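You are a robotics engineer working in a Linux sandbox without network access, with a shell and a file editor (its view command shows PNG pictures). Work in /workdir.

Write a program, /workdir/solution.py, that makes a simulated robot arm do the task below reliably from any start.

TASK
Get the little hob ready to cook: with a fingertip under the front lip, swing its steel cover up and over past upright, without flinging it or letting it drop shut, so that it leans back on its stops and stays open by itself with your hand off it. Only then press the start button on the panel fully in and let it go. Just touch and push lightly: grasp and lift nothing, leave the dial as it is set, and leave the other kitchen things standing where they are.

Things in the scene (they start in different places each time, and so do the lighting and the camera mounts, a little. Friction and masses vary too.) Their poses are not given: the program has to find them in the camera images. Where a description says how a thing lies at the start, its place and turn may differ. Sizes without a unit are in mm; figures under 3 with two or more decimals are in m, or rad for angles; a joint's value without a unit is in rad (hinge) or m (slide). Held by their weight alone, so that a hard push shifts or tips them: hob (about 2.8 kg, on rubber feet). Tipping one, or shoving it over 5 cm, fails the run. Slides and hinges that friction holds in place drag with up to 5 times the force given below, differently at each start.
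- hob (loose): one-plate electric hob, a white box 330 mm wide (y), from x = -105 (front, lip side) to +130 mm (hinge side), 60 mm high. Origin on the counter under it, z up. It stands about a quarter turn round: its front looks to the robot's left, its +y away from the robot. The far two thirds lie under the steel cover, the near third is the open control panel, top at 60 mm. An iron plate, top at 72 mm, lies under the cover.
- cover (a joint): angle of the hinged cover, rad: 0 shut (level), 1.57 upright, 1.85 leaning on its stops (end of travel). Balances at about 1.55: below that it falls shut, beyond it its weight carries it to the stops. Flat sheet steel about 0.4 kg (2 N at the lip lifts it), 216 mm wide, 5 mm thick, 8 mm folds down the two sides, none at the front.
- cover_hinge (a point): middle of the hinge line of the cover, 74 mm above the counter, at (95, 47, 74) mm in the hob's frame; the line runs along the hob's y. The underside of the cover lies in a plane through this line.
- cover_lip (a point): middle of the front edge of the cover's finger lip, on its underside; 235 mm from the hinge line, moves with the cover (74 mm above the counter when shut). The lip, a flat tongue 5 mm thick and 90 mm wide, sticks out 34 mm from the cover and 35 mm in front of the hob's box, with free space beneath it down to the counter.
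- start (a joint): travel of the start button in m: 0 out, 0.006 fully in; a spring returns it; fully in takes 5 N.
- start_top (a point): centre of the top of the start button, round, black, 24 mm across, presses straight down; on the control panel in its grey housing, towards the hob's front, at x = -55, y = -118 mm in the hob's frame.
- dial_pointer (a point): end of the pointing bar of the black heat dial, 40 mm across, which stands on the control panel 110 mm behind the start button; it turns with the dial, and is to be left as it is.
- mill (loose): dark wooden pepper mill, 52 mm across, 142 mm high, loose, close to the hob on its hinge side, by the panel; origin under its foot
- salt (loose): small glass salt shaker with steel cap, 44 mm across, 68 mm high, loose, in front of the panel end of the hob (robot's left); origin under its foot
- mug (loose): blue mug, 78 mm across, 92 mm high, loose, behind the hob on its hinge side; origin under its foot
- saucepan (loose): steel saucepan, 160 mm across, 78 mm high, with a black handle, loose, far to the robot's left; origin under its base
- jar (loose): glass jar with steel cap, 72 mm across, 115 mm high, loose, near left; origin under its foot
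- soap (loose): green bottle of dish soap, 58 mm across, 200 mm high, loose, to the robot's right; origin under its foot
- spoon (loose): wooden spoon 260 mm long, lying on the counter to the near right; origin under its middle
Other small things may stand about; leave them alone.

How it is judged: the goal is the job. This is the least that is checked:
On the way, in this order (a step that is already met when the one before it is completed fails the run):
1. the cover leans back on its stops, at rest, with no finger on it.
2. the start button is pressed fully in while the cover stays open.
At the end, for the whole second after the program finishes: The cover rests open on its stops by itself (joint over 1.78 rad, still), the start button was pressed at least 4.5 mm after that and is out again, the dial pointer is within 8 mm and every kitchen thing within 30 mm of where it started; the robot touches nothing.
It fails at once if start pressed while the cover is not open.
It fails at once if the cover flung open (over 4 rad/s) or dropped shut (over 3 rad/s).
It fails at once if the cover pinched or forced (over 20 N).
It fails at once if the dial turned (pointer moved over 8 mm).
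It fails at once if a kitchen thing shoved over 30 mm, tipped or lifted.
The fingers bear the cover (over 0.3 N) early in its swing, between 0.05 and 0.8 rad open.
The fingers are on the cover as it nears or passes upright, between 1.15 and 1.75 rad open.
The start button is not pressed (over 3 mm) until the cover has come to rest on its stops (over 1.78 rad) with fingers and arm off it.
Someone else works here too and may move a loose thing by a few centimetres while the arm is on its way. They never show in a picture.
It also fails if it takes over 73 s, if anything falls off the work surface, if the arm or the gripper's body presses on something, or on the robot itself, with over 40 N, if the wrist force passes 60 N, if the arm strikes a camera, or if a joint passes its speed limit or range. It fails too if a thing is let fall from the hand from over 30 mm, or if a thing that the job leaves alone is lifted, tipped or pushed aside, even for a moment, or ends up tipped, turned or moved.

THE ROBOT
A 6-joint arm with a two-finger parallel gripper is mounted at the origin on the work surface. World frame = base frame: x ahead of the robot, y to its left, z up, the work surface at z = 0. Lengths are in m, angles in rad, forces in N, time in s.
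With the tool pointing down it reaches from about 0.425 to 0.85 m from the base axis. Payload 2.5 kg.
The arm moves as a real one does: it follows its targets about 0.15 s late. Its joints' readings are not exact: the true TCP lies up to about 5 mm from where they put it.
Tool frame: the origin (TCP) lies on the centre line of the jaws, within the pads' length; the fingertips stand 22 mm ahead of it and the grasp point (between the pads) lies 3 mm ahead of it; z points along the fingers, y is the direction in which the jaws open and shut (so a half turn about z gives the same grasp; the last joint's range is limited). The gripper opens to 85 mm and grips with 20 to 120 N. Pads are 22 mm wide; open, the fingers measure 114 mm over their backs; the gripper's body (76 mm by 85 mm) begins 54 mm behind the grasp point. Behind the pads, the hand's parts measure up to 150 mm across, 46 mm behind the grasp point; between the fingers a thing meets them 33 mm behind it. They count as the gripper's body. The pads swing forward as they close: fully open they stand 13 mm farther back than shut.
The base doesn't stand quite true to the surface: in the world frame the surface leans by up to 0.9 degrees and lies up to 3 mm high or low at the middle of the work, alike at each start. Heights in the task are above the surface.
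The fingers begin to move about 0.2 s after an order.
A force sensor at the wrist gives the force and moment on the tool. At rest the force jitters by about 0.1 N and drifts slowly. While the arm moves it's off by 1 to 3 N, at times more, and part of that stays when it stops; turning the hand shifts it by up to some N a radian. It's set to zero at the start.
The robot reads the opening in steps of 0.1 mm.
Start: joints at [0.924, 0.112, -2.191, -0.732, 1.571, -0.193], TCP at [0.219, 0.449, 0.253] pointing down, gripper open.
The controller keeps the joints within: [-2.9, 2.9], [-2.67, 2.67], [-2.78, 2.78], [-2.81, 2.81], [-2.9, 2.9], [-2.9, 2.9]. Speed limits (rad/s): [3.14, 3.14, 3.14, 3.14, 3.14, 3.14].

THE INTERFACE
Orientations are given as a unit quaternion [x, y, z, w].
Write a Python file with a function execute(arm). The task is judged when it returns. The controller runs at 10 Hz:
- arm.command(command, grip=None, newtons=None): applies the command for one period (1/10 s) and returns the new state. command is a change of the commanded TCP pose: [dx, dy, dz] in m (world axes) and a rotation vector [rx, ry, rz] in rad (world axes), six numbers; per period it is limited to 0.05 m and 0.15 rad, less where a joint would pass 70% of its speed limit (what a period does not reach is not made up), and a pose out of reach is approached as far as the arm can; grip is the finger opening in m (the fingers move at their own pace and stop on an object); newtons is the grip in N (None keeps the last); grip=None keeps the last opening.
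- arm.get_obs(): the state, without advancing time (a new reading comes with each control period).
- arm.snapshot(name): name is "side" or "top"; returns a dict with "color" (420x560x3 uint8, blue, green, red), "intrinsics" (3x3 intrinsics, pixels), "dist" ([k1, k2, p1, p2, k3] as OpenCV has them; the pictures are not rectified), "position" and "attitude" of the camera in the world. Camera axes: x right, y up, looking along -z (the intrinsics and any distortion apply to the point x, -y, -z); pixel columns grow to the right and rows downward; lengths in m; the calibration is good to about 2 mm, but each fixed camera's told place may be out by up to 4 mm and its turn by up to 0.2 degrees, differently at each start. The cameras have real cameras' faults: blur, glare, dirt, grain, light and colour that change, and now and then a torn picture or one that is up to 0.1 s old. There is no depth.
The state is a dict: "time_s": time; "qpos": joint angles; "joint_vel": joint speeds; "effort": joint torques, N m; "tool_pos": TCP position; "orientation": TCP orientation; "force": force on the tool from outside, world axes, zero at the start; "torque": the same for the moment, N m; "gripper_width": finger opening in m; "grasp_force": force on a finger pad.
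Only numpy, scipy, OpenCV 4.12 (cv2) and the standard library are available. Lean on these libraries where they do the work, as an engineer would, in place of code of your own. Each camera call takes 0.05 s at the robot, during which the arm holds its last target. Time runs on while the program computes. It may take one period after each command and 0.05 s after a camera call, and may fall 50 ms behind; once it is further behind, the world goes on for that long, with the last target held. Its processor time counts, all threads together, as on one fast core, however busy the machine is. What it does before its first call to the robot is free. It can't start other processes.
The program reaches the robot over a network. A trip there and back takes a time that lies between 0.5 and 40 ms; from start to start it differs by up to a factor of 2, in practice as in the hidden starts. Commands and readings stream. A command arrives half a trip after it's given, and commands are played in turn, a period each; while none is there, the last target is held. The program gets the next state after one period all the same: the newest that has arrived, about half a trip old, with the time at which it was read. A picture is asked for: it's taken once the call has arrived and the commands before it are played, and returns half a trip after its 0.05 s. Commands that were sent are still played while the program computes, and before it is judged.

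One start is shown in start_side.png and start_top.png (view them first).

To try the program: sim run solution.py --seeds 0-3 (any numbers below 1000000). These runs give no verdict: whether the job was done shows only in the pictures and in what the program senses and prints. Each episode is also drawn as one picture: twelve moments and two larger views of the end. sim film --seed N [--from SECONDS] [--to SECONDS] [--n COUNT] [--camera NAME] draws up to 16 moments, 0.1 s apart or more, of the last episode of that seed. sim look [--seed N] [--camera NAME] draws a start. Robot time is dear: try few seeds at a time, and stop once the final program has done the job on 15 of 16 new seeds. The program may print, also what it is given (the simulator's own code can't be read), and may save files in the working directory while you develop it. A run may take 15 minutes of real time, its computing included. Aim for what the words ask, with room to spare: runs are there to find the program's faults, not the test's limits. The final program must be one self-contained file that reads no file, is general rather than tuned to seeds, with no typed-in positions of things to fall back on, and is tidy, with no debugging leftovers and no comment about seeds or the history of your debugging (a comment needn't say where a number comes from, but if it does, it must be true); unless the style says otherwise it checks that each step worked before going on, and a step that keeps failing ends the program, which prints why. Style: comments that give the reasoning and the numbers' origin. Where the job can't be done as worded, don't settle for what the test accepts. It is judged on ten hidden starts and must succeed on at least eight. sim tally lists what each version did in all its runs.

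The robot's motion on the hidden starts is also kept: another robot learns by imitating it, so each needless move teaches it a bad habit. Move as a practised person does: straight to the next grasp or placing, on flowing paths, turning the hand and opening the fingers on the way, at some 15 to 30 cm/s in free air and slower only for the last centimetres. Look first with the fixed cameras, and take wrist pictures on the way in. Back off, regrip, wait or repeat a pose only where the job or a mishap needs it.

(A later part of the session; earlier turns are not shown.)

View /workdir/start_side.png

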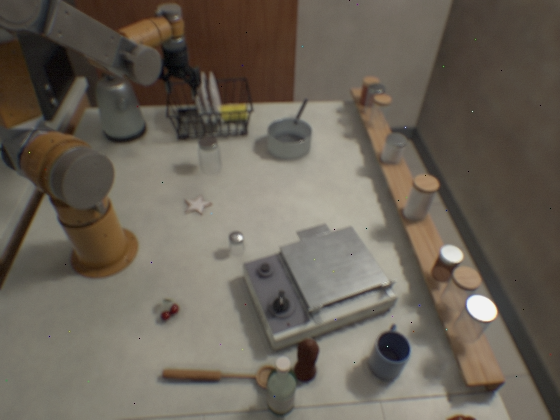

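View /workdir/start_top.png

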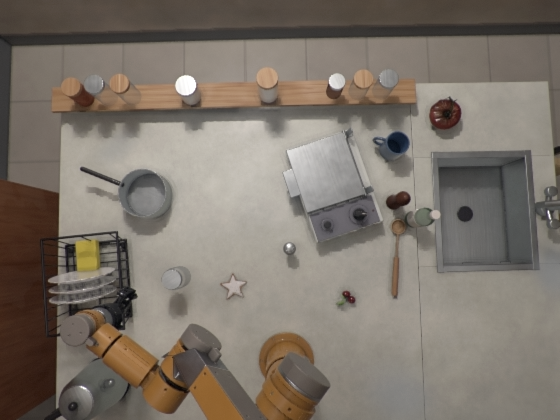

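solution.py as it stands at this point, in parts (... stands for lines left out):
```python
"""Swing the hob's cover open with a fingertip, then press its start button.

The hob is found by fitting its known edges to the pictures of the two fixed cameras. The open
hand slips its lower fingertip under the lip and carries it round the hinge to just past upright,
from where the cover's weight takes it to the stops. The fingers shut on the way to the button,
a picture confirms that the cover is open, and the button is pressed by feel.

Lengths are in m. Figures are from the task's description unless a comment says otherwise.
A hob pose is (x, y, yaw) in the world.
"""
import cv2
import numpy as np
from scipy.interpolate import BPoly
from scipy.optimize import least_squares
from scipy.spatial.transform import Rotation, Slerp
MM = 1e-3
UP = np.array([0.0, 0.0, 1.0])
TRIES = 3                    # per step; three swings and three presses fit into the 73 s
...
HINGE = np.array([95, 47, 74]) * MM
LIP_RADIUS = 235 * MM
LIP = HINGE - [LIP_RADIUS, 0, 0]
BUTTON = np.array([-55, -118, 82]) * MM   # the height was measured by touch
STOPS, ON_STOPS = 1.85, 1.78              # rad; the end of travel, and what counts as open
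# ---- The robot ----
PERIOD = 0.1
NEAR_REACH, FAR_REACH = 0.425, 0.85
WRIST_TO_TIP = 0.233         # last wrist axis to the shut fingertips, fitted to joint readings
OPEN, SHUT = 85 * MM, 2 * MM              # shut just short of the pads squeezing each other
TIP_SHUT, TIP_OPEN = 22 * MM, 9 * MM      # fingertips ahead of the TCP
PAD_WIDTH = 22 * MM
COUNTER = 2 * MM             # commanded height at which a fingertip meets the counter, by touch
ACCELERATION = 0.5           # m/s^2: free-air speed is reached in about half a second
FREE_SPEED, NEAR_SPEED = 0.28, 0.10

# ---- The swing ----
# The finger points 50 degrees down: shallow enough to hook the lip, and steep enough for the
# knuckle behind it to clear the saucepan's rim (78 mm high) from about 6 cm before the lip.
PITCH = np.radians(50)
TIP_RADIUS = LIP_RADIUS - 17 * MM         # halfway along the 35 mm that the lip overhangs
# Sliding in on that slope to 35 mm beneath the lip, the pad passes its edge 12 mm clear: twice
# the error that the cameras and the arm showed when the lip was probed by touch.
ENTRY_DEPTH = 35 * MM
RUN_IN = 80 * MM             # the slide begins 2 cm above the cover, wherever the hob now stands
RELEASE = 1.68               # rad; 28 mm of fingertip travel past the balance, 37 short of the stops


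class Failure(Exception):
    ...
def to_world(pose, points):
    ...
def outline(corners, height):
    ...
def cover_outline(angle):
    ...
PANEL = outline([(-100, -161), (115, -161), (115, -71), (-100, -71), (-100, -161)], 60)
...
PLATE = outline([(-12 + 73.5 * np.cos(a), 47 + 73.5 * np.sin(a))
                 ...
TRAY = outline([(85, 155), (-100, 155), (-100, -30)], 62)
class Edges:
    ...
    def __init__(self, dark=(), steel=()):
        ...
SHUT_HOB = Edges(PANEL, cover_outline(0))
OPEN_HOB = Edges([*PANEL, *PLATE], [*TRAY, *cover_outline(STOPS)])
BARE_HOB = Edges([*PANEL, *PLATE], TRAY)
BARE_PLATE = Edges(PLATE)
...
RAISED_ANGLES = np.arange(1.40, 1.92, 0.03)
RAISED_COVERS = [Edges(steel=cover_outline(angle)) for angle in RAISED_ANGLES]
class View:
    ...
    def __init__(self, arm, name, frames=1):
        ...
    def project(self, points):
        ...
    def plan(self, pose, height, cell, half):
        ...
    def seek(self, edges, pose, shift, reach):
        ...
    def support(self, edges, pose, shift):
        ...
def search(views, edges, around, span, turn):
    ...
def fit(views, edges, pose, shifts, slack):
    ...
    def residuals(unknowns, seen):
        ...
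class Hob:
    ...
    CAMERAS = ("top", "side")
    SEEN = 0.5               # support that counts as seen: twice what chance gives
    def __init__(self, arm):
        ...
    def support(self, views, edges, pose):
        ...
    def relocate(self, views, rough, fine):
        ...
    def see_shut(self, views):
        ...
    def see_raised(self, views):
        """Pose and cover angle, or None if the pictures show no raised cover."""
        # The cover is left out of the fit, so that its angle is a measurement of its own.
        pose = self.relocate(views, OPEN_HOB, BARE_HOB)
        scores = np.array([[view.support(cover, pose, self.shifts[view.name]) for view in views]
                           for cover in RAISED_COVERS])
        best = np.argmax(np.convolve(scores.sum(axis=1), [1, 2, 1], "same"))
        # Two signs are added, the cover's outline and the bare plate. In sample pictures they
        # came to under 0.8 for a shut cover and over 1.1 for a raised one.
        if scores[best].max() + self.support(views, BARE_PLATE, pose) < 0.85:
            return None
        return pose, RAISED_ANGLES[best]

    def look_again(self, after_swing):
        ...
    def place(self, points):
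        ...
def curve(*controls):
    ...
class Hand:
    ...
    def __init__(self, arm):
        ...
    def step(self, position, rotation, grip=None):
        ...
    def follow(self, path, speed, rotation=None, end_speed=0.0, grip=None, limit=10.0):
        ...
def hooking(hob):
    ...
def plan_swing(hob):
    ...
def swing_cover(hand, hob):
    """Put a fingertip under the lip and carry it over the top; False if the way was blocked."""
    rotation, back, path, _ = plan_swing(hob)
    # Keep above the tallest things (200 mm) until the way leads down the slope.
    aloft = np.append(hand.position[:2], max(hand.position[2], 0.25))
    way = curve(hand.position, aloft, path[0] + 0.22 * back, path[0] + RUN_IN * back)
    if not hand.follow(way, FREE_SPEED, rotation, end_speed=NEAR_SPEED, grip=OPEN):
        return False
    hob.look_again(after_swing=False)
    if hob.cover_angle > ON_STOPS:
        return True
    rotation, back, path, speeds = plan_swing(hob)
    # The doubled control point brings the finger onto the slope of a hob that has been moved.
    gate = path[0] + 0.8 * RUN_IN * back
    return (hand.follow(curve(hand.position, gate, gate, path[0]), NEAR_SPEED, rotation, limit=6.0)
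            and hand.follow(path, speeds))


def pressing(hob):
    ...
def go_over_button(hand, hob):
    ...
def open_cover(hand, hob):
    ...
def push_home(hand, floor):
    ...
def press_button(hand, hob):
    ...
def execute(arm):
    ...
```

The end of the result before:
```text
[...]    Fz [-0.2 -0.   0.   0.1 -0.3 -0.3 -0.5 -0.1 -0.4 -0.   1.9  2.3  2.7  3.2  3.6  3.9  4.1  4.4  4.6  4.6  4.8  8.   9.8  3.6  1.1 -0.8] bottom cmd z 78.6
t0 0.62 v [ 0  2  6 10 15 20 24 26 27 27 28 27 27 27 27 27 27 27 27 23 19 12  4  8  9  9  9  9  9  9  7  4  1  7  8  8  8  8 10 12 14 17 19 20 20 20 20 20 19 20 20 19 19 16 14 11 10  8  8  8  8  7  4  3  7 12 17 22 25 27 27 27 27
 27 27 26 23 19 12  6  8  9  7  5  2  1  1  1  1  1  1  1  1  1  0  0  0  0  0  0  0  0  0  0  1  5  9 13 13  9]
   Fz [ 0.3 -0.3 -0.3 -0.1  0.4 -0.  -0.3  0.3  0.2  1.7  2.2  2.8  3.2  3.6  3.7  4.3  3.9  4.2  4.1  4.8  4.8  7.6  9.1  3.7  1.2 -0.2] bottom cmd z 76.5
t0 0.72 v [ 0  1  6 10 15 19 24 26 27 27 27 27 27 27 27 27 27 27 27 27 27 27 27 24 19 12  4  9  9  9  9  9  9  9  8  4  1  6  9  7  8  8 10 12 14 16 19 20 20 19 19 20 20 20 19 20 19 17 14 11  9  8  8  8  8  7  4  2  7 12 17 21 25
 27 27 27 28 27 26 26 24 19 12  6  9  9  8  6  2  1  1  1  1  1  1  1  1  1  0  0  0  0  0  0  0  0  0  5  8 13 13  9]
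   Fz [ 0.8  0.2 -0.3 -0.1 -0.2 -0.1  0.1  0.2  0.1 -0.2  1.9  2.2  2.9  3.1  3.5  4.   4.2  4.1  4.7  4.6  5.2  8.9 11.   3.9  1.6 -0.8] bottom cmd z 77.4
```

```bash
cd /workdir; cat > dev/t7.py <<'E'
import pickle,glob,sys,numpy as np
np.set_printoptions(precision=1,suppress=True,linewidth=220)
for f in sorted(glob.glob('dev/r_*.pkl'))[3:]:
    L=pickle.load(open(f,'rb'));S=L['st'];P=np.array([o['tool_pos'] for o in S]);F=np.array([o['force'] for o in S])
    k=np.argmin(P[:55,2]);f0=np.median(F[k-5:k+1],0);d=F[k:k+32]-f0
    j=np.flatnonzero(d[:,2]<-1.5)
    if not len(j):print('no contact');continue
    j=j[0];print('rise at contact %.0f..%.0f mm'%tuple((P[k+j-1:k+j+1,2]-P[k,2])*1e3),'|F|',np.linalg.norm(d,axis=1)[1::2])
E
python3 dev/t7.py; sim film --seed 34 --from 5.9 --to 7.4 --n 16 --camera top;  sim film --seed 34 --from 2.6 --to 4.1 --n 4 --camera top
```

```text
rise at contact 8..16 mm |F| [0.7 2.8 2.5 3.7 3.9 3.6 3.2 2.4 3.3 1.7 1.3 0.9 0.7 1.1 0.5 0.6]
rise at contact 8..16 mm |F| [0.4 2.  1.7 2.6 2.1 2.9 0.9 2.  1.7 1.9 0.9 1.3 1.  0.2 1.  0.9]
rise at contact 8..16 mm |F| [0.6 2.3 1.5 2.3 2.5 2.4 1.3 2.1 1.7 2.1 1.9 1.3 1.  0.6 0.6 0.8]
rise at contact 1..8 mm |F| [0.5 1.9 1.7 1.5 1.5 1.9 1.9 1.6 2.8 1.4 1.  0.8 0.6 0.8 0.5 0.8]
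rise at contact 16..24 mm |F| [0.5 1.5 1.5 1.5 2.4 2.3 1.9 1.5 2.  0.9 1.4 0.4 0.3 0.5 0.4 0.8]
rise at contact 9..16 mm |F| [0.8 2.  1.3 1.7 2.3 1.7 1.2 2.2 2.2 2.6 1.5 1.2 1.1 0.8 0.6 0.5]
rise at contact 16..24 mm |F| [0.4 1.2 1.9 2.5 2.5 1.7 2.5 2.3 2.3 2.5 2.  0.9 0.7 0.7 0.5 0.9]
rise at contact 7..16 mm |F| [0.4 2.3 2.5 1.9 2.4 2.6 1.5 2.2 2.3 1.3 1.5 0.8 1.1 0.7 0.6 0.8]
rise at contact 17..24 mm |F| [0.7 1.5 1.8 2.  2.3 2.2 1.9 2.6 2.2 2.  1.  1.8 0.2 1.1 0.6 0.8]
rise at contact 24..32 mm |F| [0.8 1.6 1.8 2.2 3.2 1.5 1.4 1.4 2.6 1.3 1.1 1.2 0.4 0.7 1.1 0.4]
rise at contact 8..15 mm |F| [1.  2.6 2.2 2.3 3.  2.2 2.1 2.8 2.4 2.4 0.4 0.9 0.6 0.2 0.5 0.7]
no contact
rise at contact 8..16 mm |F| [1.2 2.9 2.3 2.1 2.5 2.7 2.5 2.  2.4 1.6 0.9 1.3 0.9 0.8 0.5 0.5]
rise at contact 16..23 mm |F| [0.8 1.  2.7 2.6 3.1 2.7 2.2 2.8 2.7 1.1 1.  1.1 0.3 0.4 0.6 0.5]
picture: /workdir/pics/part_1_34.png
picture: /workdir/pics/part_2_34.png
```

View /workdir/pics/part_1_34.png

View /workdir/pics/part_2_34.png

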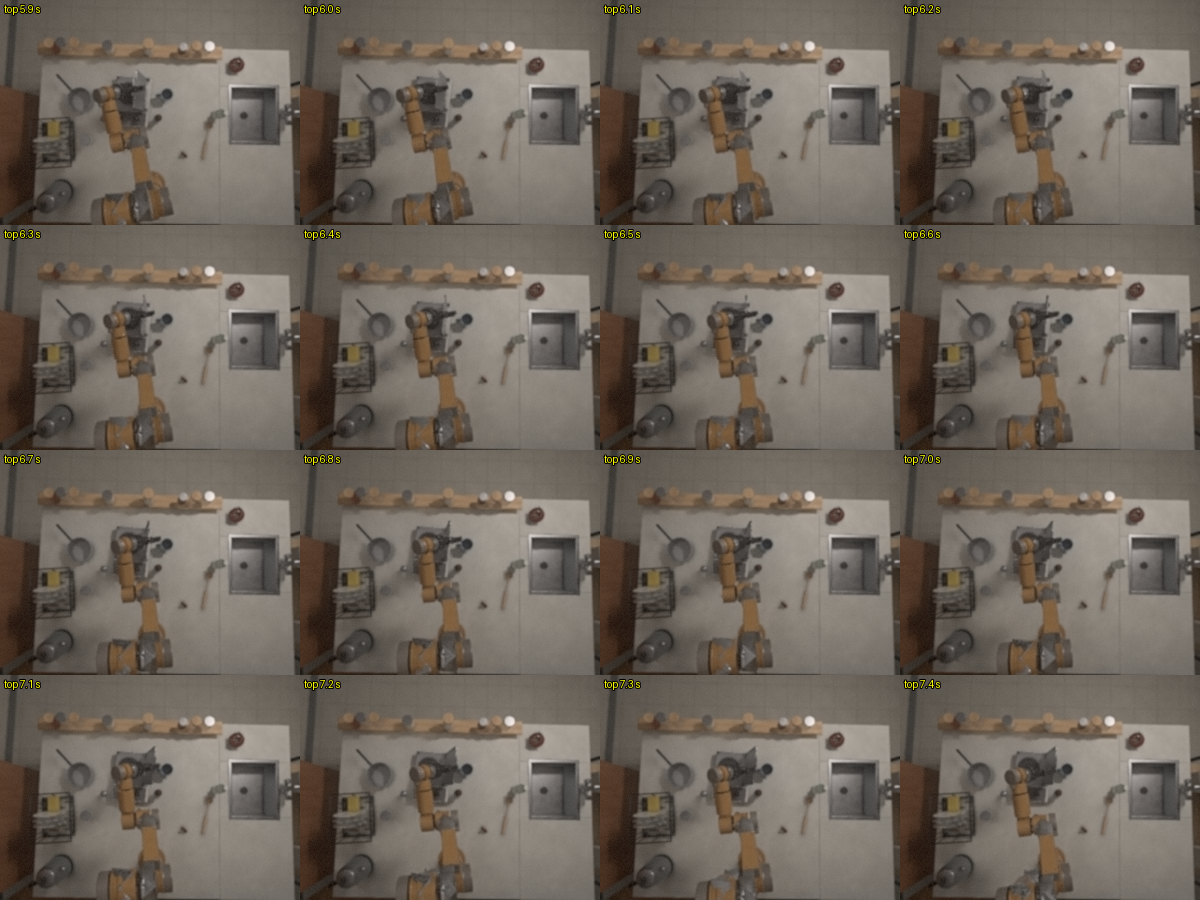

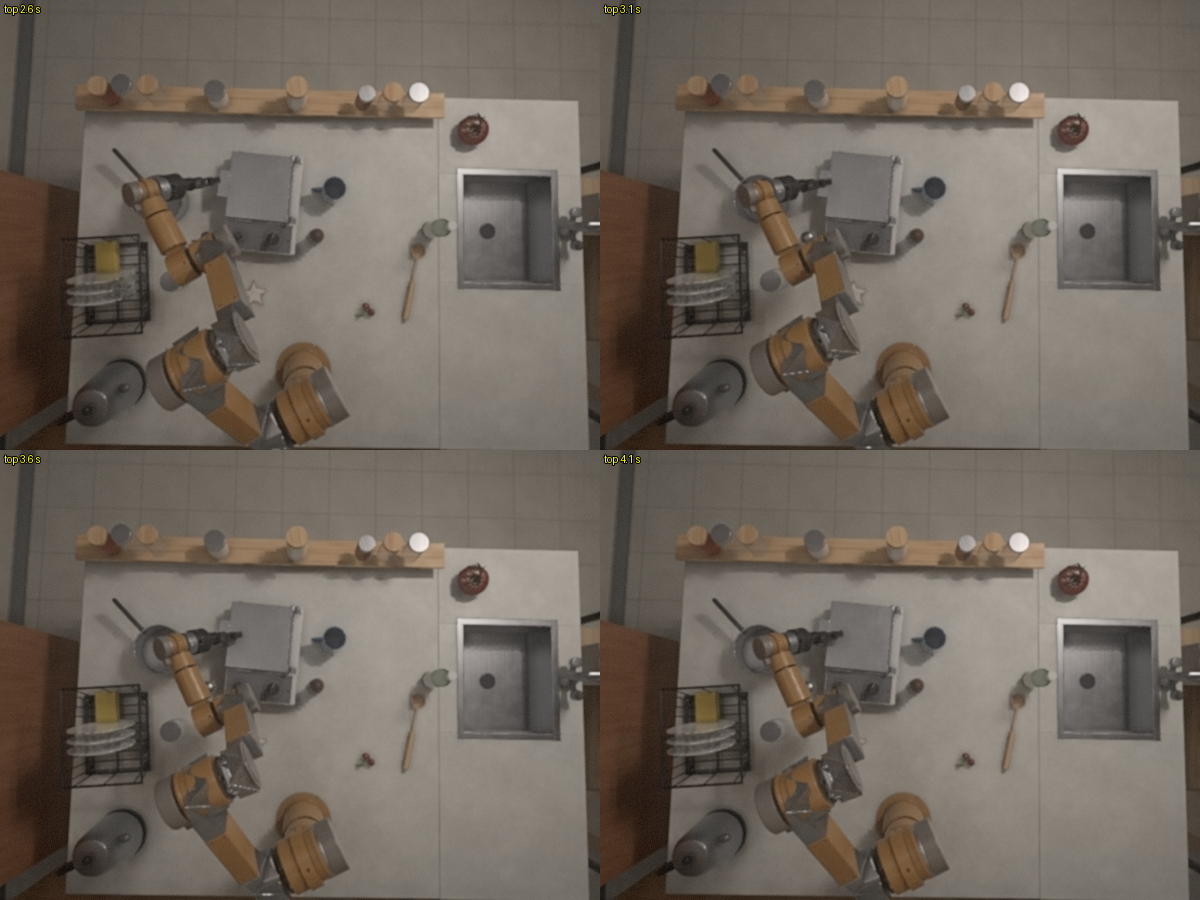

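```bash
cd /workdir; python3 - <<'E'
s=open('solution.py').read()
def r(a,b):
    global s
    assert a in s,a;s=s.replace(a,b)
r("the pad passes its edge 12 mm clear: twice","the pad passes its edge 10 mm clear: twice")
r("# Keep above the tallest things (200 mm) until the way leads down the slope.","# Set off 25 cm up, well above the jar and the saucepan, and arrive along the slope.")
r("""In sample pictures they
        # came to under 0.8 for a shut cover and over 1.1 for a raised one.""","""In sample pictures from
        # above they came to about 0.7 at most for a shut cover, and over 1.2 for a raised one.""")
r("# commanded height at which a fingertip meets the counter, by touch","# touched, the hob's faces lay this far above their commanded heights")
r("Lengths are in m. Figures are from the task's description unless a comment says otherwise.","Lengths are in m. Sizes of the hob and the robot are from the task's description unless a comment\nsays otherwise.")
r("says otherwise.\nA hob pose","says otherwise. A hob pose")
open('solution.py','w').write(s)
E
cat solution.py; awk 'length>100' solution.py; sim run solution.py --seeds 1000-1007 | grep -v printed
```

```text
"""Swing the hob's cover open with a fingertip, then press its start button.

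The hob is found by fitting its known edges to the pictures of the two fixed cameras. The open
hand slips its lower fingertip under the lip and carries it round the hinge to just past upright,
from where the cover's weight takes it to the stops. The fingers shut on the way to the button,
a picture confirms that the cover is open, and the button is pressed by feel.

Lengths are in m. Sizes of the hob and the robot are from the task's description unless a comment
says otherwise. A hob pose is (x, y, yaw) in the world.
"""
import cv2
import numpy as np
from scipy.interpolate import BPoly
from scipy.optimize import least_squares
from scipy.spatial.transform import Rotation, Slerp

MM = 1e-3
UP = np.array([0.0, 0.0, 1.0])
TRIES = 3                    # per step; three swings and three presses fit into the 73 s

# ---- The hob, in its own frame ----
HINGE = np.array([95, 47, 74]) * MM
LIP_RADIUS = 235 * MM
LIP = HINGE - [LIP_RADIUS, 0, 0]
BUTTON = np.array([-55, -118, 82]) * MM   # the height was measured by touch
STOPS, ON_STOPS = 1.85, 1.78              # rad; the end of travel, and what counts as open

# ---- The robot ----
PERIOD = 0.1
NEAR_REACH, FAR_REACH = 0.425, 0.85
WRIST_TO_TIP = 0.233         # last wrist axis to the shut fingertips, fitted to joint readings
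OPEN, SHUT = 85 * MM, 2 * MM              # shut just short of the pads squeezing each other
TIP_SHUT, TIP_OPEN = 22 * MM, 9 * MM      # fingertips ahead of the TCP
PAD_WIDTH = 22 * MM
COUNTER = 2 * MM             # touched, the hob's faces lay this far above their commanded heights
ACCELERATION = 0.5           # m/s^2: free-air speed is reached in about half a second
FREE_SPEED, NEAR_SPEED = 0.28, 0.10

# ---- The swing ----
# The finger points 50 degrees down: shallow enough to hook the lip, and steep enough for the
# knuckle behind it to clear the saucepan's rim (78 mm high) from about 6 cm before the lip.
PITCH = np.radians(50)
TIP_RADIUS = LIP_RADIUS - 17 * MM         # halfway along the 35 mm that the lip overhangs
# Sliding in on that slope to 35 mm beneath the lip, the pad passes its edge 10 mm clear: twice
# the error that the cameras and the arm showed when the lip was probed by touch.
ENTRY_DEPTH = 35 * MM
RUN_IN = 80 * MM             # the slide begins 2 cm above the cover, wherever the hob now stands
RELEASE = 1.68               # rad; 28 mm of fingertip travel past the balance, 37 short of the stops


class Failure(Exception):
    """A step keeps failing; the message says why."""


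# ======================================== Seeing ========================================

def to_world(pose, points):
    """Points of the hob's frame in the world."""
    return points @ Rotation.from_euler("z", pose[2]).as_matrix().T + [pose[0], pose[1], 0]


def outline(corners, height):
    """The lines, as pairs of end points, that join corners given in mm."""
    points = np.array([(x, y, height) for x, y in corners]) * MM
    return np.stack([points[:-1], points[1:]], axis=1)


def cover_outline(angle):
    """The cover's sheet and lip, without the hinge edge, which is too cluttered to use."""
    # Shut, the top face (79 mm) makes its outline in the pictures; raised, the underside (74).
    lines = outline([(90, 155), (-106, 155), (-106, 92), (-140, 92), (-140, 2), (-106, 2),
                     (-106, -61), (90, -61)], 74 if angle else 79)
    return (lines - HINGE) @ Rotation.from_euler("y", angle).as_matrix().T + HINGE


# The grey panel, the iron plate and the steel tray round it were measured in rectified pictures.
# Dark shapes are listed anticlockwise. Parallax puts the panel's rear edge 5 mm higher.
PANEL = outline([(-100, -161), (115, -161), (115, -71), (-100, -71), (-100, -161)], 60)
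PANEL[1] += 5 * MM * UP
PLATE = outline([(-12 + 73.5 * np.cos(a), 47 + 73.5 * np.sin(a))
                 for a in np.linspace(0, 2 * np.pi, 17)], 72)
TRAY = outline([(85, 155), (-100, 155), (-100, -30)], 62)


class Edges:
    """Straight edges of the hob, cut into pieces of about 3 cm that are sought one by one.

    The edges of `dark` shapes must brighten outwards. Those of `steel` may step either way,
    since it mirrors the lamps.
    """

    def __init__(self, dark=(), steel=()):
        self.lines = [*dark, *steel]
        self.dark_inside = [True] * len(dark) + [False] * len(steel)
        counts = [max(1, round(np.linalg.norm(b - a) / 0.03)) for a, b in self.lines]
        # Eight samples to a piece; the ends are left out, as blur rounds the corners.
        self.pieces = np.concatenate([np.linspace(a, b, 8 * n + 4)[2:-2].reshape(n, 8, 3)
                                      for (a, b), n in zip(self.lines, counts)])
        self.signed = np.repeat(self.dark_inside, counts)


SHUT_HOB = Edges(PANEL, cover_outline(0))
OPEN_HOB = Edges([*PANEL, *PLATE], [*TRAY, *cover_outline(STOPS)])
BARE_HOB = Edges([*PANEL, *PLATE], TRAY)
BARE_PLATE = Edges(PLATE)
# Let go, a cover that does not fall shut can only stand near upright or beyond.
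RAISED_ANGLES = np.arange(1.40, 1.92, 0.03)
RAISED_COVERS = [Edges(steel=cover_outline(angle)) for angle in RAISED_ANGLES]


class View:
    """An undistorted picture in log brightness, where an edge is as strong in shade as in light."""

    def __init__(self, arm, name, frames=1):
        shots = [arm.snapshot(name) for _ in range(frames)]
        shot = shots[0]
        self.name = name
        # A median of three frames drops a torn one and thins the grain.
        greys = np.sort([cv2.cvtColor(s["color"], cv2.COLOR_BGR2GRAY) for s in shots], axis=0)
        grey = cv2.undistort(greys[frames // 2].astype(np.float32), shot["intrinsics"], shot["dist"])
        self.image = np.log(cv2.GaussianBlur(grey, (0, 0), 0.6) + 10)
        turn = np.diag([1, -1, -1]) @ Rotation.from_quat(shot["attitude"]).as_matrix().T
        self.matrix = shot["intrinsics"] @ np.c_[turn, -turn @ shot["position"]]

    def project(self, points):
        h = points @ self.matrix[:, :3].T + self.matrix[:, 3]
        return h[..., :2] / h[..., 2:]

    def plan(self, pose, height, cell, half):
        """The level plane at `height` as seen from above, square to `pose` and centred on it."""
        corner = to_world(pose, np.array([-half * cell, -half * cell, height]))
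        axes = Rotation.from_euler("z", pose[2]).as_matrix()[:, :2] * cell
        homography = self.matrix @ np.vstack([np.c_[axes, corner], [0, 0, 1]])
        return cv2.warpPerspective(self.image, homography, (2 * half + 1,) * 2,
                                   flags=cv2.INTER_LINEAR | cv2.WARP_INVERSE_MAP,
                                   borderMode=cv2.BORDER_REPLICATE)

    def seek(self, edges, pose, shift, reach):
        """The strongest step in brightness within `reach` pixels across each piece of edge.

        Returns the step's pixel, the piece's normal, the distance along it, and whether a step
        was found. `shift` is the camera's calibration error in pixels.
        """
        pixels = self.project(to_world(pose, edges.pieces)) + shift
        along = pixels[:, -1] - pixels[:, 0]
        normal = np.c_[-along[:, 1], along[:, 0]] / np.linalg.norm(along, axis=1)[:, None]
        steps = np.arange(-reach - 0.75, reach + 0.8, 0.25)
        grid = (pixels[:, :, None] + steps[:, None] * normal[:, None, None]).astype(np.float32)
        samples = cv2.remap(self.image, grid.reshape(len(grid), -1, 2), None, cv2.INTER_CUBIC)
        profile = samples.reshape(grid.shape[:3]).mean(axis=1)
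        rise = profile[:, 6:] - profile[:, :-6]           # over 1.5 pixels, about the blur
        rise = np.where(edges.signed[:, None], rise, np.abs(rise))
        offset = steps[3:-3][rise.argmax(axis=1)]
        found = (rise.max(axis=1) > 0.02) & (np.abs(offset) < reach)    # a step of 2 % or more
        return pixels.mean(axis=1) + offset[:, None] * normal, normal, offset, found

    def support(self, edges, pose, shift):
        """Share of the pieces seen within a pixel of their place; by chance it is about 1/4."""
        _, _, offset, found = self.seek(edges, pose, shift, 4)
        return np.mean(found & (np.abs(offset) <= 1))


def search(views, edges, around, span, turn):
    """The pose that best fits the level edges, within +-span (m) and +-turn (degrees)."""
    cell = 4 * MM                                         # a little over a pixel
    free, rim = round(span / cell), 45                    # the rim holds the hob's own 165 mm
    size = 2 * free + 1
    levels = {}
    for (a, b), signed in zip(edges.lines, edges.dark_inside):
        if abs(a[2] - b[2]) < MM:
            length = np.linalg.norm(b - a)
            outward = np.cross(b - a, UP)[:2] / length
            spots = np.linspace(a, b, round(length / (3 * cell)) + 2)[1:-1, :2]
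            cells = np.round(spots / cell).astype(int) + rim
            levels.setdefault(round(a[2], 3), []).append((cells, outward.tolist(), signed))

    best_votes, best_pose = -1, None
    for yaw in around[2] + np.radians(np.arange(-turn, turn + 1, 3)):
        frame = np.array([around[0], around[1], yaw])
        votes = np.zeros((size, size), np.float32)
        for view in views:
            for height, lines in levels.items():
                plan = view.plan(frame, height, cell, free + rim)
                slopes = [cv2.Sobel(plan, -1, 1 - k, k, scale=0.25) for k in (0, 1)]
                for cells, outward, signed in lines:
                    rise = sum(share * slope[v:v + size, u:u + size] for u, v in cells
                               for share, slope in zip(outward, slopes) if abs(share) > 0.01)
                    # Capped, so that many faint edges outvote one strong one.
                    votes += np.sqrt(np.clip(rise if signed else np.abs(rise), 0, 0.2 * len(cells)))
        _, most, _, (u, v) = cv2.minMaxLoc(votes)
        if most > best_votes:
            place = to_world(frame, np.array([u - free, v - free, 0]) * cell)
            best_votes, best_pose = most, np.array([place[0], place[1], yaw])
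    return best_pose


def fit(views, edges, pose, shifts, slack):
    """Refine the pose and the cameras' shifts, which may stray by about `slack` pixels."""
    middles = edges.pieces.mean(axis=1)

    def residuals(unknowns, seen):
        world = to_world(unknowns[:3], middles)
        rows = [weight * np.sum((view.project(world) + shift - pixel) * normal, axis=1)
                for view, shift, (pixel, normal, weight)
                in zip(views, unknowns[3:].reshape(-1, 2), seen)]
        # The weak pull towards the grid's pose only matters where no edge is seen.
        return np.concatenate(rows + [(unknowns[3:] - np.ravel(shifts)) / slack,
                                      (unknowns[:3] - pose) / 0.02])

    unknowns = np.append(pose, shifts)
    for reach in (4, 3, 2, 2):
        seen = []
        for view, shift in zip(views, unknowns[3:].reshape(-1, 2)):
            pixel, normal, offset, found = view.seek(edges, unknowns[:3], shift, reach)
            # True edges scatter by up to half a pixel; those far off may be shadows.
            seen.append((pixel, normal, found / np.hypot(0.5, 2 * offset / reach)))
        unknowns = least_squares(residuals, unknowns, args=(seen,), method="lm", ftol=1e-3).x
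    return unknowns[:3], unknowns[3:].reshape(-1, 2)


class Hob:
    """Where the hob stands and how far its cover is open, as the cameras last saw it."""

    CAMERAS = ("top", "side")
    SEEN = 0.5               # support that counts as seen: twice what chance gives

    def __init__(self, arm):
        self.arm = arm
        self.cover_angle = 0.0
        # Anywhere in the arm's reach, and up to 45 degrees off its quarter turn.
        middle = np.array([(NEAR_REACH + FAR_REACH) / 2, 0, -np.pi / 2])
        for _ in range(TRIES):
            views = [View(arm, name, frames=3) for name in self.CAMERAS]
            # Each camera is out by about a pixel (3 mm); the fit shares that between the two.
            self.pose, shifts = fit(views, SHUT_HOB, search(views, SHUT_HOB, middle, 0.3, 45),
                                    np.zeros((2, 2)), slack=1.0)
            self.shifts = dict(zip(self.CAMERAS, shifts))
            if self.support(views, SHUT_HOB, self.pose) >= self.SEEN:
                return
        raise Failure("the hob, with its cover shut, is not to be found in the pictures")

    def support(self, views, edges, pose):
        """Support in the better view: glare or the arm may spoil the other."""
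        return max(view.support(edges, pose, self.shifts[view.name]) for view in views)

    def relocate(self, views, rough, fine):
        """The pose near the last one, sought by the edges `rough` and fitted to `fine`."""
        shifts = [self.shifts[view.name] for view in views]
        return fit(views, fine, search(views, rough, self.pose, 0.08, 15), shifts, slack=0.01)[0]

    def see_shut(self, views):
        """Pose and cover angle, or None if the pictures show no shut hob."""
        pose = self.relocate(views, SHUT_HOB, SHUT_HOB)
        return (pose, 0.0) if self.support(views, SHUT_HOB, pose) >= self.SEEN else None

    def see_raised(self, views):
        """Pose and cover angle, or None if the pictures show no raised cover."""
        # The cover is left out of the fit, so that its angle is a measurement of its own.
        pose = self.relocate(views, OPEN_HOB, BARE_HOB)
        scores = np.array([[view.support(cover, pose, self.shifts[view.name]) for view in views]
                           for cover in RAISED_COVERS])
        best = np.argmax(np.convolve(scores.sum(axis=1), [1, 2, 1], "same"))
        # Two signs are added, the cover's outline and the bare plate. In sample pictures from
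        # above they came to about 0.7 at most for a shut cover, and over 1.2 for a raised one.
        if scores[best].max() + self.support(views, BARE_PLATE, pose) < 0.85:
            return None
        return pose, RAISED_ANGLES[best]

    def look_again(self, after_swing):
        """Bring pose and cover angle up to date: someone may have moved the hob.

        One picture hardly slows the hand. It is taken from the side of a shut hob, which the arm
        may hide from above, and from above of an open one, whose cover hides it from the side.
        Only if it shows something unexpected does the hand wait for a careful look with both.
        """
        raised = after_swing or self.cover_angle > 0
        see = self.see_raised if raised else self.see_shut
        seen = see([View(self.arm, "top" if raised else "side")])
        if seen is not None:
            pose, angle = seen
            target = BUTTON if after_swing else LIP
            moved = np.linalg.norm(to_world(pose, target) - to_world(self.pose, target))
            # One grainy picture can be out by 5 mm; a real move is of centimetres.
            if moved < 7 * MM and (angle > ON_STOPS) == after_swing:
                self.cover_angle = angle
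                return
        for _ in range(TRIES):
            views = [View(self.arm, name, frames=3) for name in self.CAMERAS]
            # Raised is tried first: the tray's edges could pass for those of a shut cover.
            seen = (raised and self.see_raised(views)) or self.see_shut(views)
            if seen is not None:
                self.pose, self.cover_angle = seen
                return
        raise Failure("the hob and its cover can no longer be made out in the pictures")

    def place(self, points):
        """Points of the hob's frame as the arm is to be commanded to them."""
        return to_world(self.pose, points) + COUNTER * UP


# ======================================== Moving ========================================

def curve(*controls):
    """Points along the Bezier curve with these control points."""
    return BPoly(np.array(controls)[:, None], [0, 1])(np.linspace(0, 1, 100))


class Hand:
    """Keeps the commanded pose and moves it along paths."""

    def __init__(self, arm):
        self.arm = arm
        self.state = arm.get_obs()
        self.position = np.array(self.state["tool_pos"])
        self.rotation = Rotation.from_quat(self.state["orientation"])
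        self.speed = 0.0

    def step(self, position, rotation, grip=None):
        move, turn = position - self.position, (rotation * self.rotation.inv()).as_rotvec()
        self.state = self.arm.command(np.append(move, turn), grip=grip)
        self.position, self.rotation = position, rotation
        self.speed = np.linalg.norm(move) / PERIOD

    def follow(self, path, speed, rotation=None, end_speed=0.0, grip=None, limit=10.0):
        """Run along `path` at `speed` (one, or one per point), turning and gripping on the way.

        If the force changes by over `limit` N (motion alone accounts for about 3), the hand
        goes back the way it came, which also lowers a cover it bears, and returns False.
        """
        rotation = self.rotation if rotation is None else rotation
        lengths = np.linalg.norm(np.diff(path, axis=0), axis=1)
        s = np.append(0, np.cumsum(lengths))
        v = np.minimum(speed, np.sqrt(np.minimum(self.speed ** 2 + 2 * ACCELERATION * s,
                                                 end_speed ** 2 + 2 * ACCELERATION * (s[-1] - s))))
        t = np.append(0, np.cumsum(2 * lengths / (v[1:] + v[:-1])))
        # The eased turn peaks at 1.5 times its mean rate; 0.12 rad a period is within the limit.
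        angle = (rotation * self.rotation.inv()).magnitude()
        periods = int(np.ceil(max(t[-1] / PERIOD, 1.5 * angle / 0.12)))
        turn = Slerp([0, 1], Rotation.concatenate([self.rotation, rotation]))
        force = np.array(self.state["force"])
        trail = []
        for share in np.arange(1, periods + 1) / periods:
            trail.append((self.position, self.rotation))
            at = np.interp(share * t[-1], t, s)
            # The fingers wait for the first 3 cm, so as to be clear of what they are leaving.
            self.step(np.array([np.interp(at, s, axis) for axis in path.T]),
                      turn(share ** 2 * (3 - 2 * share)), grip if at > 0.03 else None)
            if np.linalg.norm(self.state["force"] - force) > limit:
                for position, turned in reversed(trail):
                    self.step(position, turned)
                self.speed = 0.0
                return False
        return True


# ======================================== The job ========================================

def hooking(hob):
    """The hand's rotation for the swing, and the way from its TCP to the hooking fingertip.

    The jaws open upwards, so the hand's body rides 4 cm above the lower pad, whose face lies
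    flat to the lip's edge. The hand is swung about the jaw axis until it points square to the
    arm. That keeps the long wrist link level, where it would else dip among the kitchen
    things or, on a hob turned the other way, run out of reach.
    """
    heading = Rotation.from_euler("z", hob.pose[2])
    slope = heading.apply([np.cos(PITCH), 0, -np.sin(PITCH)])
    jaws = heading.apply([np.sin(PITCH), 0, np.cos(PITCH)])
    outward = hob.place(LIP) * [1, 1, 0]
    fingers = np.cross(jaws, outward)
    fingers *= np.sign(fingers @ slope) / np.linalg.norm(fingers)
    across = np.cross(jaws, fingers)
    # So swung, one corner of the pad leads its middle down the slope.
    lead = PAD_WIDTH / 2 * abs(across @ slope) * slope
    return (Rotation.from_matrix(np.c_[across, jaws, fingers]),
            TIP_OPEN * fingers - OPEN / 2 * jaws + lead)


def plan_swing(hob):
    """Hand rotation, the slope to come down, and the swing's TCP path with its speeds."""
    rotation, to_tip = hooking(hob)
    start = hob.cover_angle
    # A cover that has stuck past upright is pushed on, but never into its stops.
    angles = np.linspace(start - ENTRY_DEPTH / TIP_RADIUS, np.clip(start + 0.1, RELEASE, 1.8), 200)
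    # At a fixed radius the lip slips towards the fingertip, never up the pad, where it could jam.
    arc = HINGE + TIP_RADIUS * np.c_[-np.cos(angles), np.zeros_like(angles), np.sin(angles)]
    # Slow to meet the lip, and slow again over the top: at 0.08 m/s the cover leaves the finger
    # at under 0.4 rad/s, so that it comes to the stops by its own weight only.
    speeds = np.interp(angles, [0.0, 0.3, 1.2, 1.5], [0.08, 0.2, 0.2, 0.08])
    back = Rotation.from_euler("z", hob.pose[2]).apply([-np.cos(PITCH), 0, np.sin(PITCH)])
    return rotation, back, hob.place(arc) - to_tip, speeds


def swing_cover(hand, hob):
    """Put a fingertip under the lip and carry it over the top; False if the way was blocked."""
    rotation, back, path, _ = plan_swing(hob)
    # Set off 25 cm up, well above the jar and the saucepan, and arrive along the slope.
    aloft = np.append(hand.position[:2], max(hand.position[2], 0.25))
    way = curve(hand.position, aloft, path[0] + 0.22 * back, path[0] + RUN_IN * back)
    if not hand.follow(way, FREE_SPEED, rotation, end_speed=NEAR_SPEED, grip=OPEN):
        return False
    hob.look_again(after_swing=False)
    if hob.cover_angle > ON_STOPS:
        return True
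    rotation, back, path, speeds = plan_swing(hob)
    # The doubled control point brings the finger onto the slope of a hob that has been moved.
    gate = path[0] + 0.8 * RUN_IN * back
    return (hand.follow(curve(hand.position, gate, gate, path[0]), NEAR_SPEED, rotation, limit=6.0)
            and hand.follow(path, speeds))


def pressing(hob):
    """The hand's rotation for the press, and its TCP as the shut fingertips meet the button."""
    top = hob.place(BUTTON)
    radius = np.hypot(top[0], top[1])
    # Straight down; over a button too near the base for that, the wrist leans outwards.
    lean = np.arcsin(max(0, NEAR_REACH - radius) / WRIST_TO_TIP)
    rotation = (Rotation.from_rotvec(lean * np.cross(UP, top) / radius)
                * Rotation.from_euler("xz", [np.pi, hob.pose[2] + np.pi / 2]))
    return rotation, top - rotation.apply([0, 0, TIP_SHUT])


def go_over_button(hand, hob):
    """Draw back level from the cover, then come down to 4 cm over the button, fingers shut."""
    rotation, touch = pressing(hob)
    clear = (hand.position + touch) / 2
    clear[2] = hand.position[2]
    way = curve(hand.position, clear, touch + 0.12 * UP, touch + 0.04 * UP)
    if not hand.follow(way, FREE_SPEED, rotation, end_speed=NEAR_SPEED, grip=SHUT):
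        raise Failure("something is in the way between the cover and the button")


def open_cover(hand, hob):
    """Open the cover. This ends over the button, with the cover seen resting on its stops."""
    for _ in range(TRIES):
        if swing_cover(hand, hob):
            go_over_button(hand, hob)
            hob.look_again(after_swing=True)
            if hob.cover_angle > ON_STOPS:
                return
            why = f"it stands at {hob.cover_angle:.2f} rad after the swing"
        else:
            hob.look_again(after_swing=True)
            why = "the hand met resistance on its way"
        print(f"The cover is not open yet: {why}.")
    raise Failure(f"the cover will not open: {why}")


def push_home(hand, floor):
    """Push down to a hard stop, but not below `floor`; the springy travel felt before the stop.

    Measured on the button: 1.5 N as it starts to move, 5 N when home, then some 20 N per mm.
    The arm runs on for a quarter of a second, so the steps shrink as the force grows.
    """
    heights, forces = [], []
    load = 0.0
    while hand.position[2] > floor:
        expected = hand.position[2] > floor + 7 * MM      # lower down, a miss meets the housing
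        step = np.interp(load, [1.0, 4.0], [1.0, 0.3]) if expected else 0.3
        hand.step(hand.position - step * MM * UP, hand.rotation)
        heights.append(hand.state["tool_pos"][2])
        forces.append(hand.state["force"][2])
        # The sensor drifts: its zero is taken from the first steps, which are still in the air.
        loads = np.array(forces) - np.median(forces[:5])
        load = loads[-1]
        if load > 7.0:                                    # 2 N more than the spring can give
            last_free = np.flatnonzero(loads < 0.8)[-1]
            return (heights[last_free] + heights[last_free + 1]) / 2 - heights[-1]
    return 0.0


def press_button(hand, hob):
    """Press the button home and let it go."""
    for _ in range(TRIES):
        rotation, touch = pressing(hob)
        # Feel from 5 mm above the button (the counter leans) to 5 mm below its 6 mm of travel.
        gate = touch + 0.025 * UP
        way = curve(hand.position, gate, gate, touch + 5 * MM * UP)
        travel = 0.0
        if hand.follow(way, NEAR_SPEED, rotation, end_speed=0.01):
            travel = push_home(hand, touch[2] - 11 * MM)
            hand.follow(curve(hand.position, touch + 0.05 * UP), 0.15, limit=np.inf)
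        if travel >= 5 * MM:                              # the 6 mm are felt to within 1 mm
            print(f"The cover is open, and the button went in {travel / MM:.1f} mm to its stop.")
            return
        print(f"The button was felt to go in only {travel / MM:.1f} mm.")
        hob.look_again(after_swing=True)
        if hob.cover_angle <= ON_STOPS:
            raise Failure("the cover has left its stops, so start must not be pressed")
    raise Failure("the start button will not go fully in")


def execute(arm):
    cv2.setNumThreads(1)     # all threads' time counts, so more of them gain nothing
    try:
        hob = Hob(arm)
        hand = Hand(arm)
        open_cover(hand, hob)
        press_button(hand, hob)
    except Failure as failure:
        print(f"Stopped: {failure}.")
RELEASE = 1.68               # rad; 28 mm of fingertip travel past the balance, 37 short of the stops
        grey = cv2.undistort(greys[frames // 2].astype(np.float32), shot["intrinsics"], shot["dist"])
seed 1000: ran (13.09 s, 0.37 s of it while the program computed)
  peaks (forces smoothed over 0.04 s; joint_speed as a share of its limit): {'wrist_N': 10.59, 'joint_speed': 0.23}
    The cover is open, and the button went in 6.5 mm to its stop.
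seed 1001: ran (12.97 s, 0.25 s of it while the program computed)
  peaks (forces smoothed over 0.04 s; joint_speed as a share of its limit): {'wrist_N': 9.49, 'joint_speed': 0.25}
    The cover is open, and the button went in 6.0 mm to its stop.
seed 1002: ran (13.16 s, 0.23 s of it while the program computed)
  peaks (forces smoothed over 0.04 s; joint_speed as a share of its limit): {'wrist_N': 10.3, 'joint_speed': 0.25}
    The cover is open, and the button went in 6.7 mm to its stop.
seed 1003: ran (13.22 s, 0.18 s of it while the program computed)
  peaks (forces smoothed over 0.04 s; joint_speed as a share of its limit): {'wrist_N': 11.19, 'joint_speed': 0.26}
    The cover is open, and the button went in 6.6 mm to its stop.
seed 1004: ran (13.06 s, 0.12 s of it while the program computed)
  peaks (forces smoothed over 0.04 s; joint_speed as a share of its limit): {'wrist_N': 11.98, 'joint_speed': 0.23}
    The cover is open, and the button went in 6.4 mm to its stop.
seed 1005: ran (13.0 s, 0.08 s of it while the program computed)
  peaks (forces smoothed over 0.04 s; joint_speed as a share of its limit): {'wrist_N': 12.95, 'joint_speed': 0.26}
    The cover is open, and the button went in 6.2 mm to its stop.
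seed 1006: ran (13.38 s, 0.25 s of it while the program computed)
  peaks (forces smoothed over 0.04 s; joint_speed as a share of its limit): {'wrist_N': 9.75, 'joint_speed': 0.25}
    The cover is open, and the button went in 5.9 mm to its stop.
seed 1007: ran (12.79 s, 0.16 s of it while the program computed)
  peaks (forces smoothed over 0.04 s; joint_speed as a share of its limit): {'wrist_N': 11.63, 'joint_speed': 0.27}
    The cover is open, and the button went in 5.8 mm to its stop.
seed 1000 drawn, picture: /workdir/pics/film_37_1000.png
seed 1001 drawn, picture: /workdir/pics/film_37_1001.png
seed 1002 drawn, picture: /workdir/pics/film_37_1002.png
seed 1003 drawn, picture: /workdir/pics/film_37_1003.png
seed 1004 drawn, picture: /workdir/pics/film_37_1004.png
seed 1005 drawn, picture: /workdir/pics/film_37_1005.png
seed 1006 drawn, picture: /workdir/pics/film_37_1006.png
seed 1007 drawn, picture: /workdir/pics/film_37_1007.png
8 run
```

```bash
cd /workdir; sim run solution.py --seeds 1008-1015 | grep -v -e printed -e drawn; sim tally; python3 -c "
import cv2,glob,numpy as np
ims=[cv2.imread(glob.glob(f'pics/film_*_{s}.png')[0]) for s in range(1000,1016)]
ims=[cv2.putText(x[675+110:675+410,600+130:600+560].copy(),str(1000+i),(5,20),0,.7,(0,0,255),2) for i,x in enumerate(ims)]
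cv2.imwrite('dev/z.png',np.vstack([np.hstack(ims[i:i+4]) for i in range(0,16,4)]))"
```

View /workdir/dev/z.png

```text
seed 1008: ran (13.31 s, 0.08 s of it while the program computed)
  peaks (forces smoothed over 0.04 s; joint_speed as a share of its limit): {'wrist_N': 10.57, 'joint_speed': 0.2}
    The cover is open, and the button went in 6.7 mm to its stop.
seed 1009: ran (13.09 s, 0.24 s of it while the program computed)
  peaks (forces smoothed over 0.04 s; joint_speed as a share of its limit): {'wrist_N': 12.05, 'joint_speed': 0.22}
    The cover is open, and the button went in 5.8 mm to its stop.
seed 1010: ran (12.9 s, 0.17 s of it while the program computed)
  peaks (forces smoothed over 0.04 s; joint_speed as a share of its limit): {'wrist_N': 9.48, 'joint_speed': 0.22}
    The cover is open, and the button went in 6.7 mm to its stop.
seed 1011: ran (13.12 s, 0.2 s of it while the program computed)
  peaks (forces smoothed over 0.04 s; joint_speed as a share of its limit): {'wrist_N': 12.8, 'joint_speed': 0.26}
    The cover is open, and the button went in 6.2 mm to its stop.
seed 1012: ran (13.06 s, 0.33 s of it while the program computed)
  peaks (forces smoothed over 0.04 s; joint_speed as a share of its limit): {'wrist_N': 10.94, 'joint_speed': 0.21}
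    The cover is open, and the button went in 6.6 mm to its stop.
seed 1013: ran (12.85 s, 0.12 s of it while the program computed)
  peaks (forces smoothed over 0.04 s; joint_speed as a share of its limit): {'wrist_N': 9.42, 'joint_speed': 0.23}
    The cover is open, and the button went in 6.6 mm to its stop.
seed 1014: ran (12.84 s, 0.22 s of it while the program computed)
  peaks (forces smoothed over 0.04 s; joint_speed as a share of its limit): {'wrist_N': 9.36, 'joint_speed': 0.24}
    The cover is open, and the button went in 6.7 mm to its stop.
seed 1015: ran (12.97 s, 0.15 s of it while the program computed)
  peaks (forces smoothed over 0.04 s; joint_speed as a share of its limit): {'wrist_N': 10.3, 'joint_speed': 0.26}
    The cover is open, and the button went in 6.3 mm to its stop.
8 run
version 1, dev/grab.py: 2 runs, on seeds 0-1; peak wrist force 0 N, highest fall 0 mm, largest shift of a thing to be left alone 0 mm
version 2, dev/grab.py: 10 runs, on seeds 2-11; peak wrist force 0 N, highest fall 0 mm, largest shift of a thing to be left alone 0 mm
version 3, dev/try.py: 1 runs, on seeds 1; peak wrist force 22 N, highest fall 0 mm, largest shift of a thing to be left alone 0 mm
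version 4, dev/cal.py: 2 runs, on seeds 1,5; peak wrist force 10 N, highest fall 0 mm, largest shift of a thing to be left alone 0 mm
version 5, dev/try.py: 4 runs, on seeds 2,4,7,27; peak wrist force 10 N, highest fall 0 mm, largest shift of a thing to be left alone 0 mm
version 6, dev/try.py: 6 runs, on seeds 26-31; peak wrist force 12 N, highest fall 0 mm, largest shift of a thing to be left alone 0 mm
version 7, dev/fA.py: 1 runs, on seeds 36; peak wrist force 10 N, highest fall 0 mm, largest shift of a thing to be left alone 0 mm
version 8, dev/fB.py: 1 runs, on seeds 3; peak wrist force 10 N, highest fall 0 mm, largest shift of a thing to be left alone 0 mm
version 9, dev/try.py: 2 runs, on seeds 10,34; peak wrist force 12 N, highest fall 0 mm, largest shift of a thing to be left alone 0 mm
version 10, solution.py as it stands: 16 runs, on seeds 1000-1015; peak wrist force 13 N, highest fall 0 mm, largest shift of a thing to be left alone 0 mm
```

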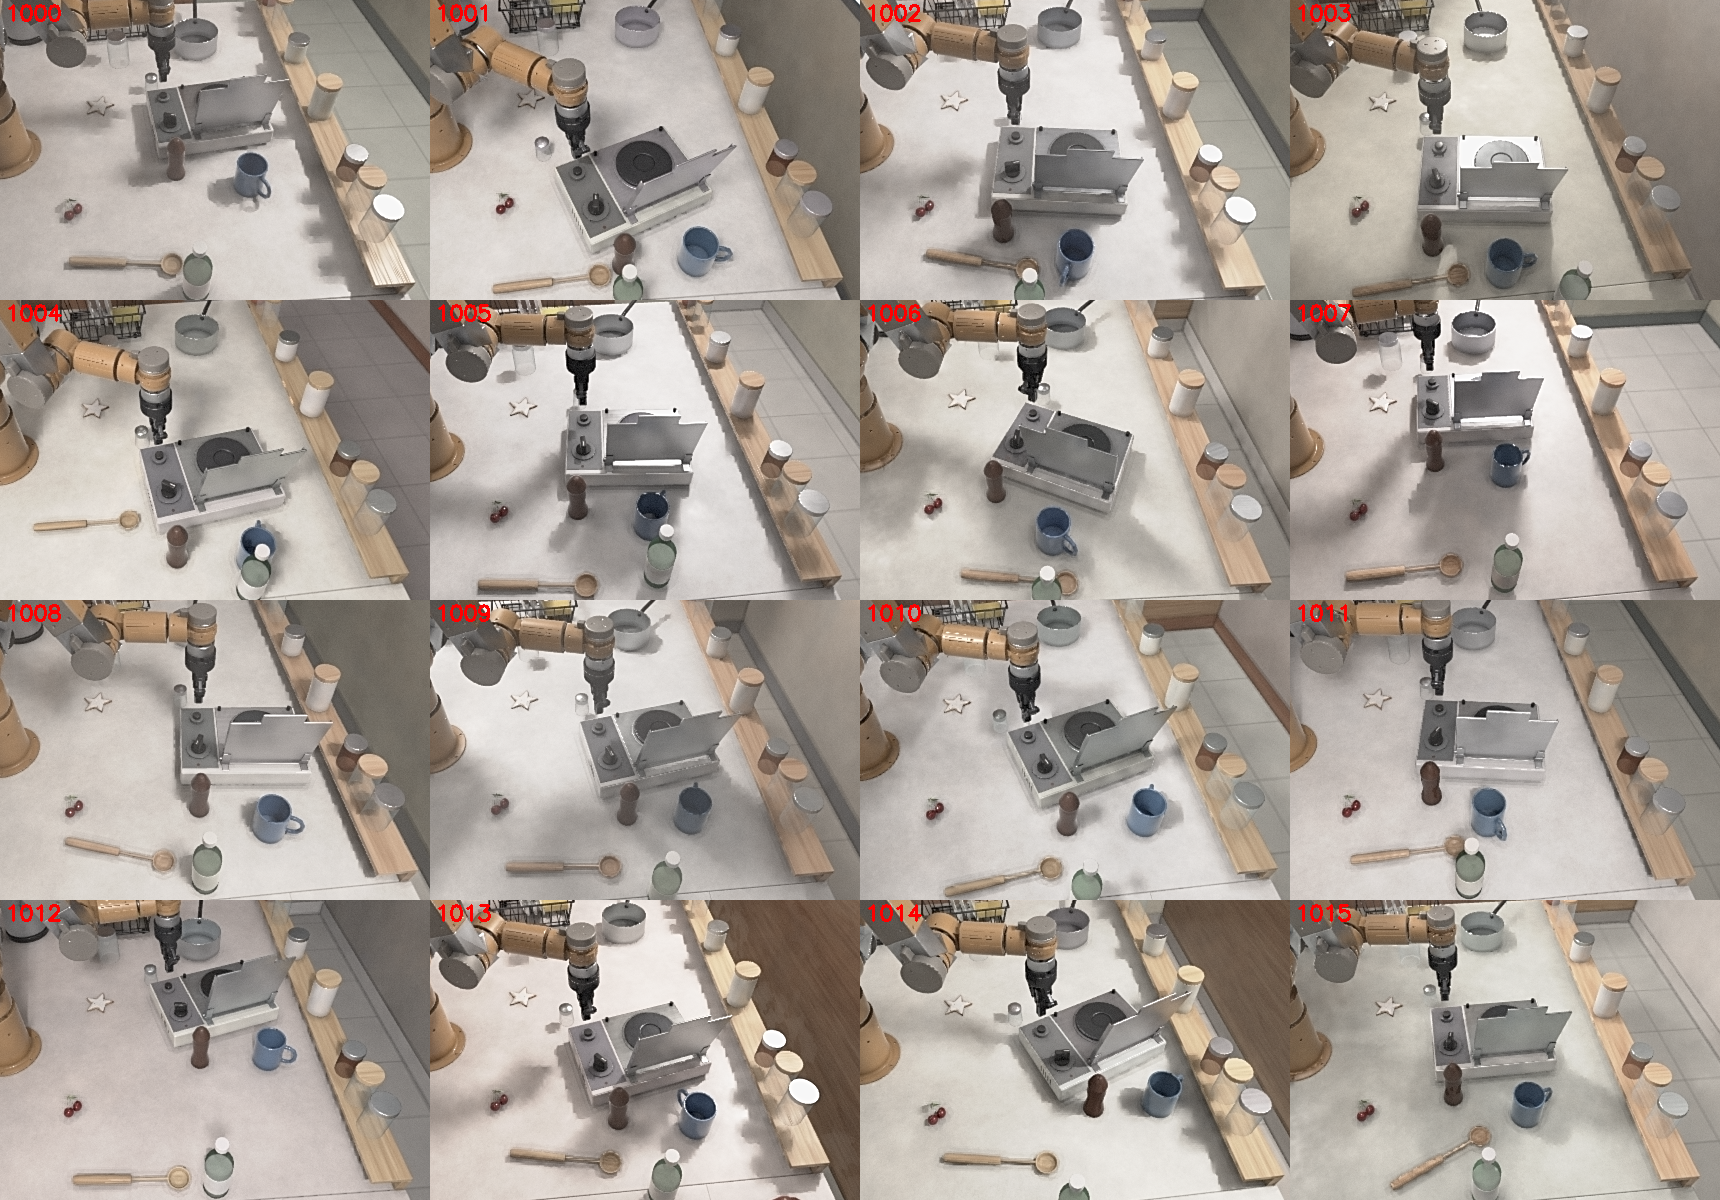

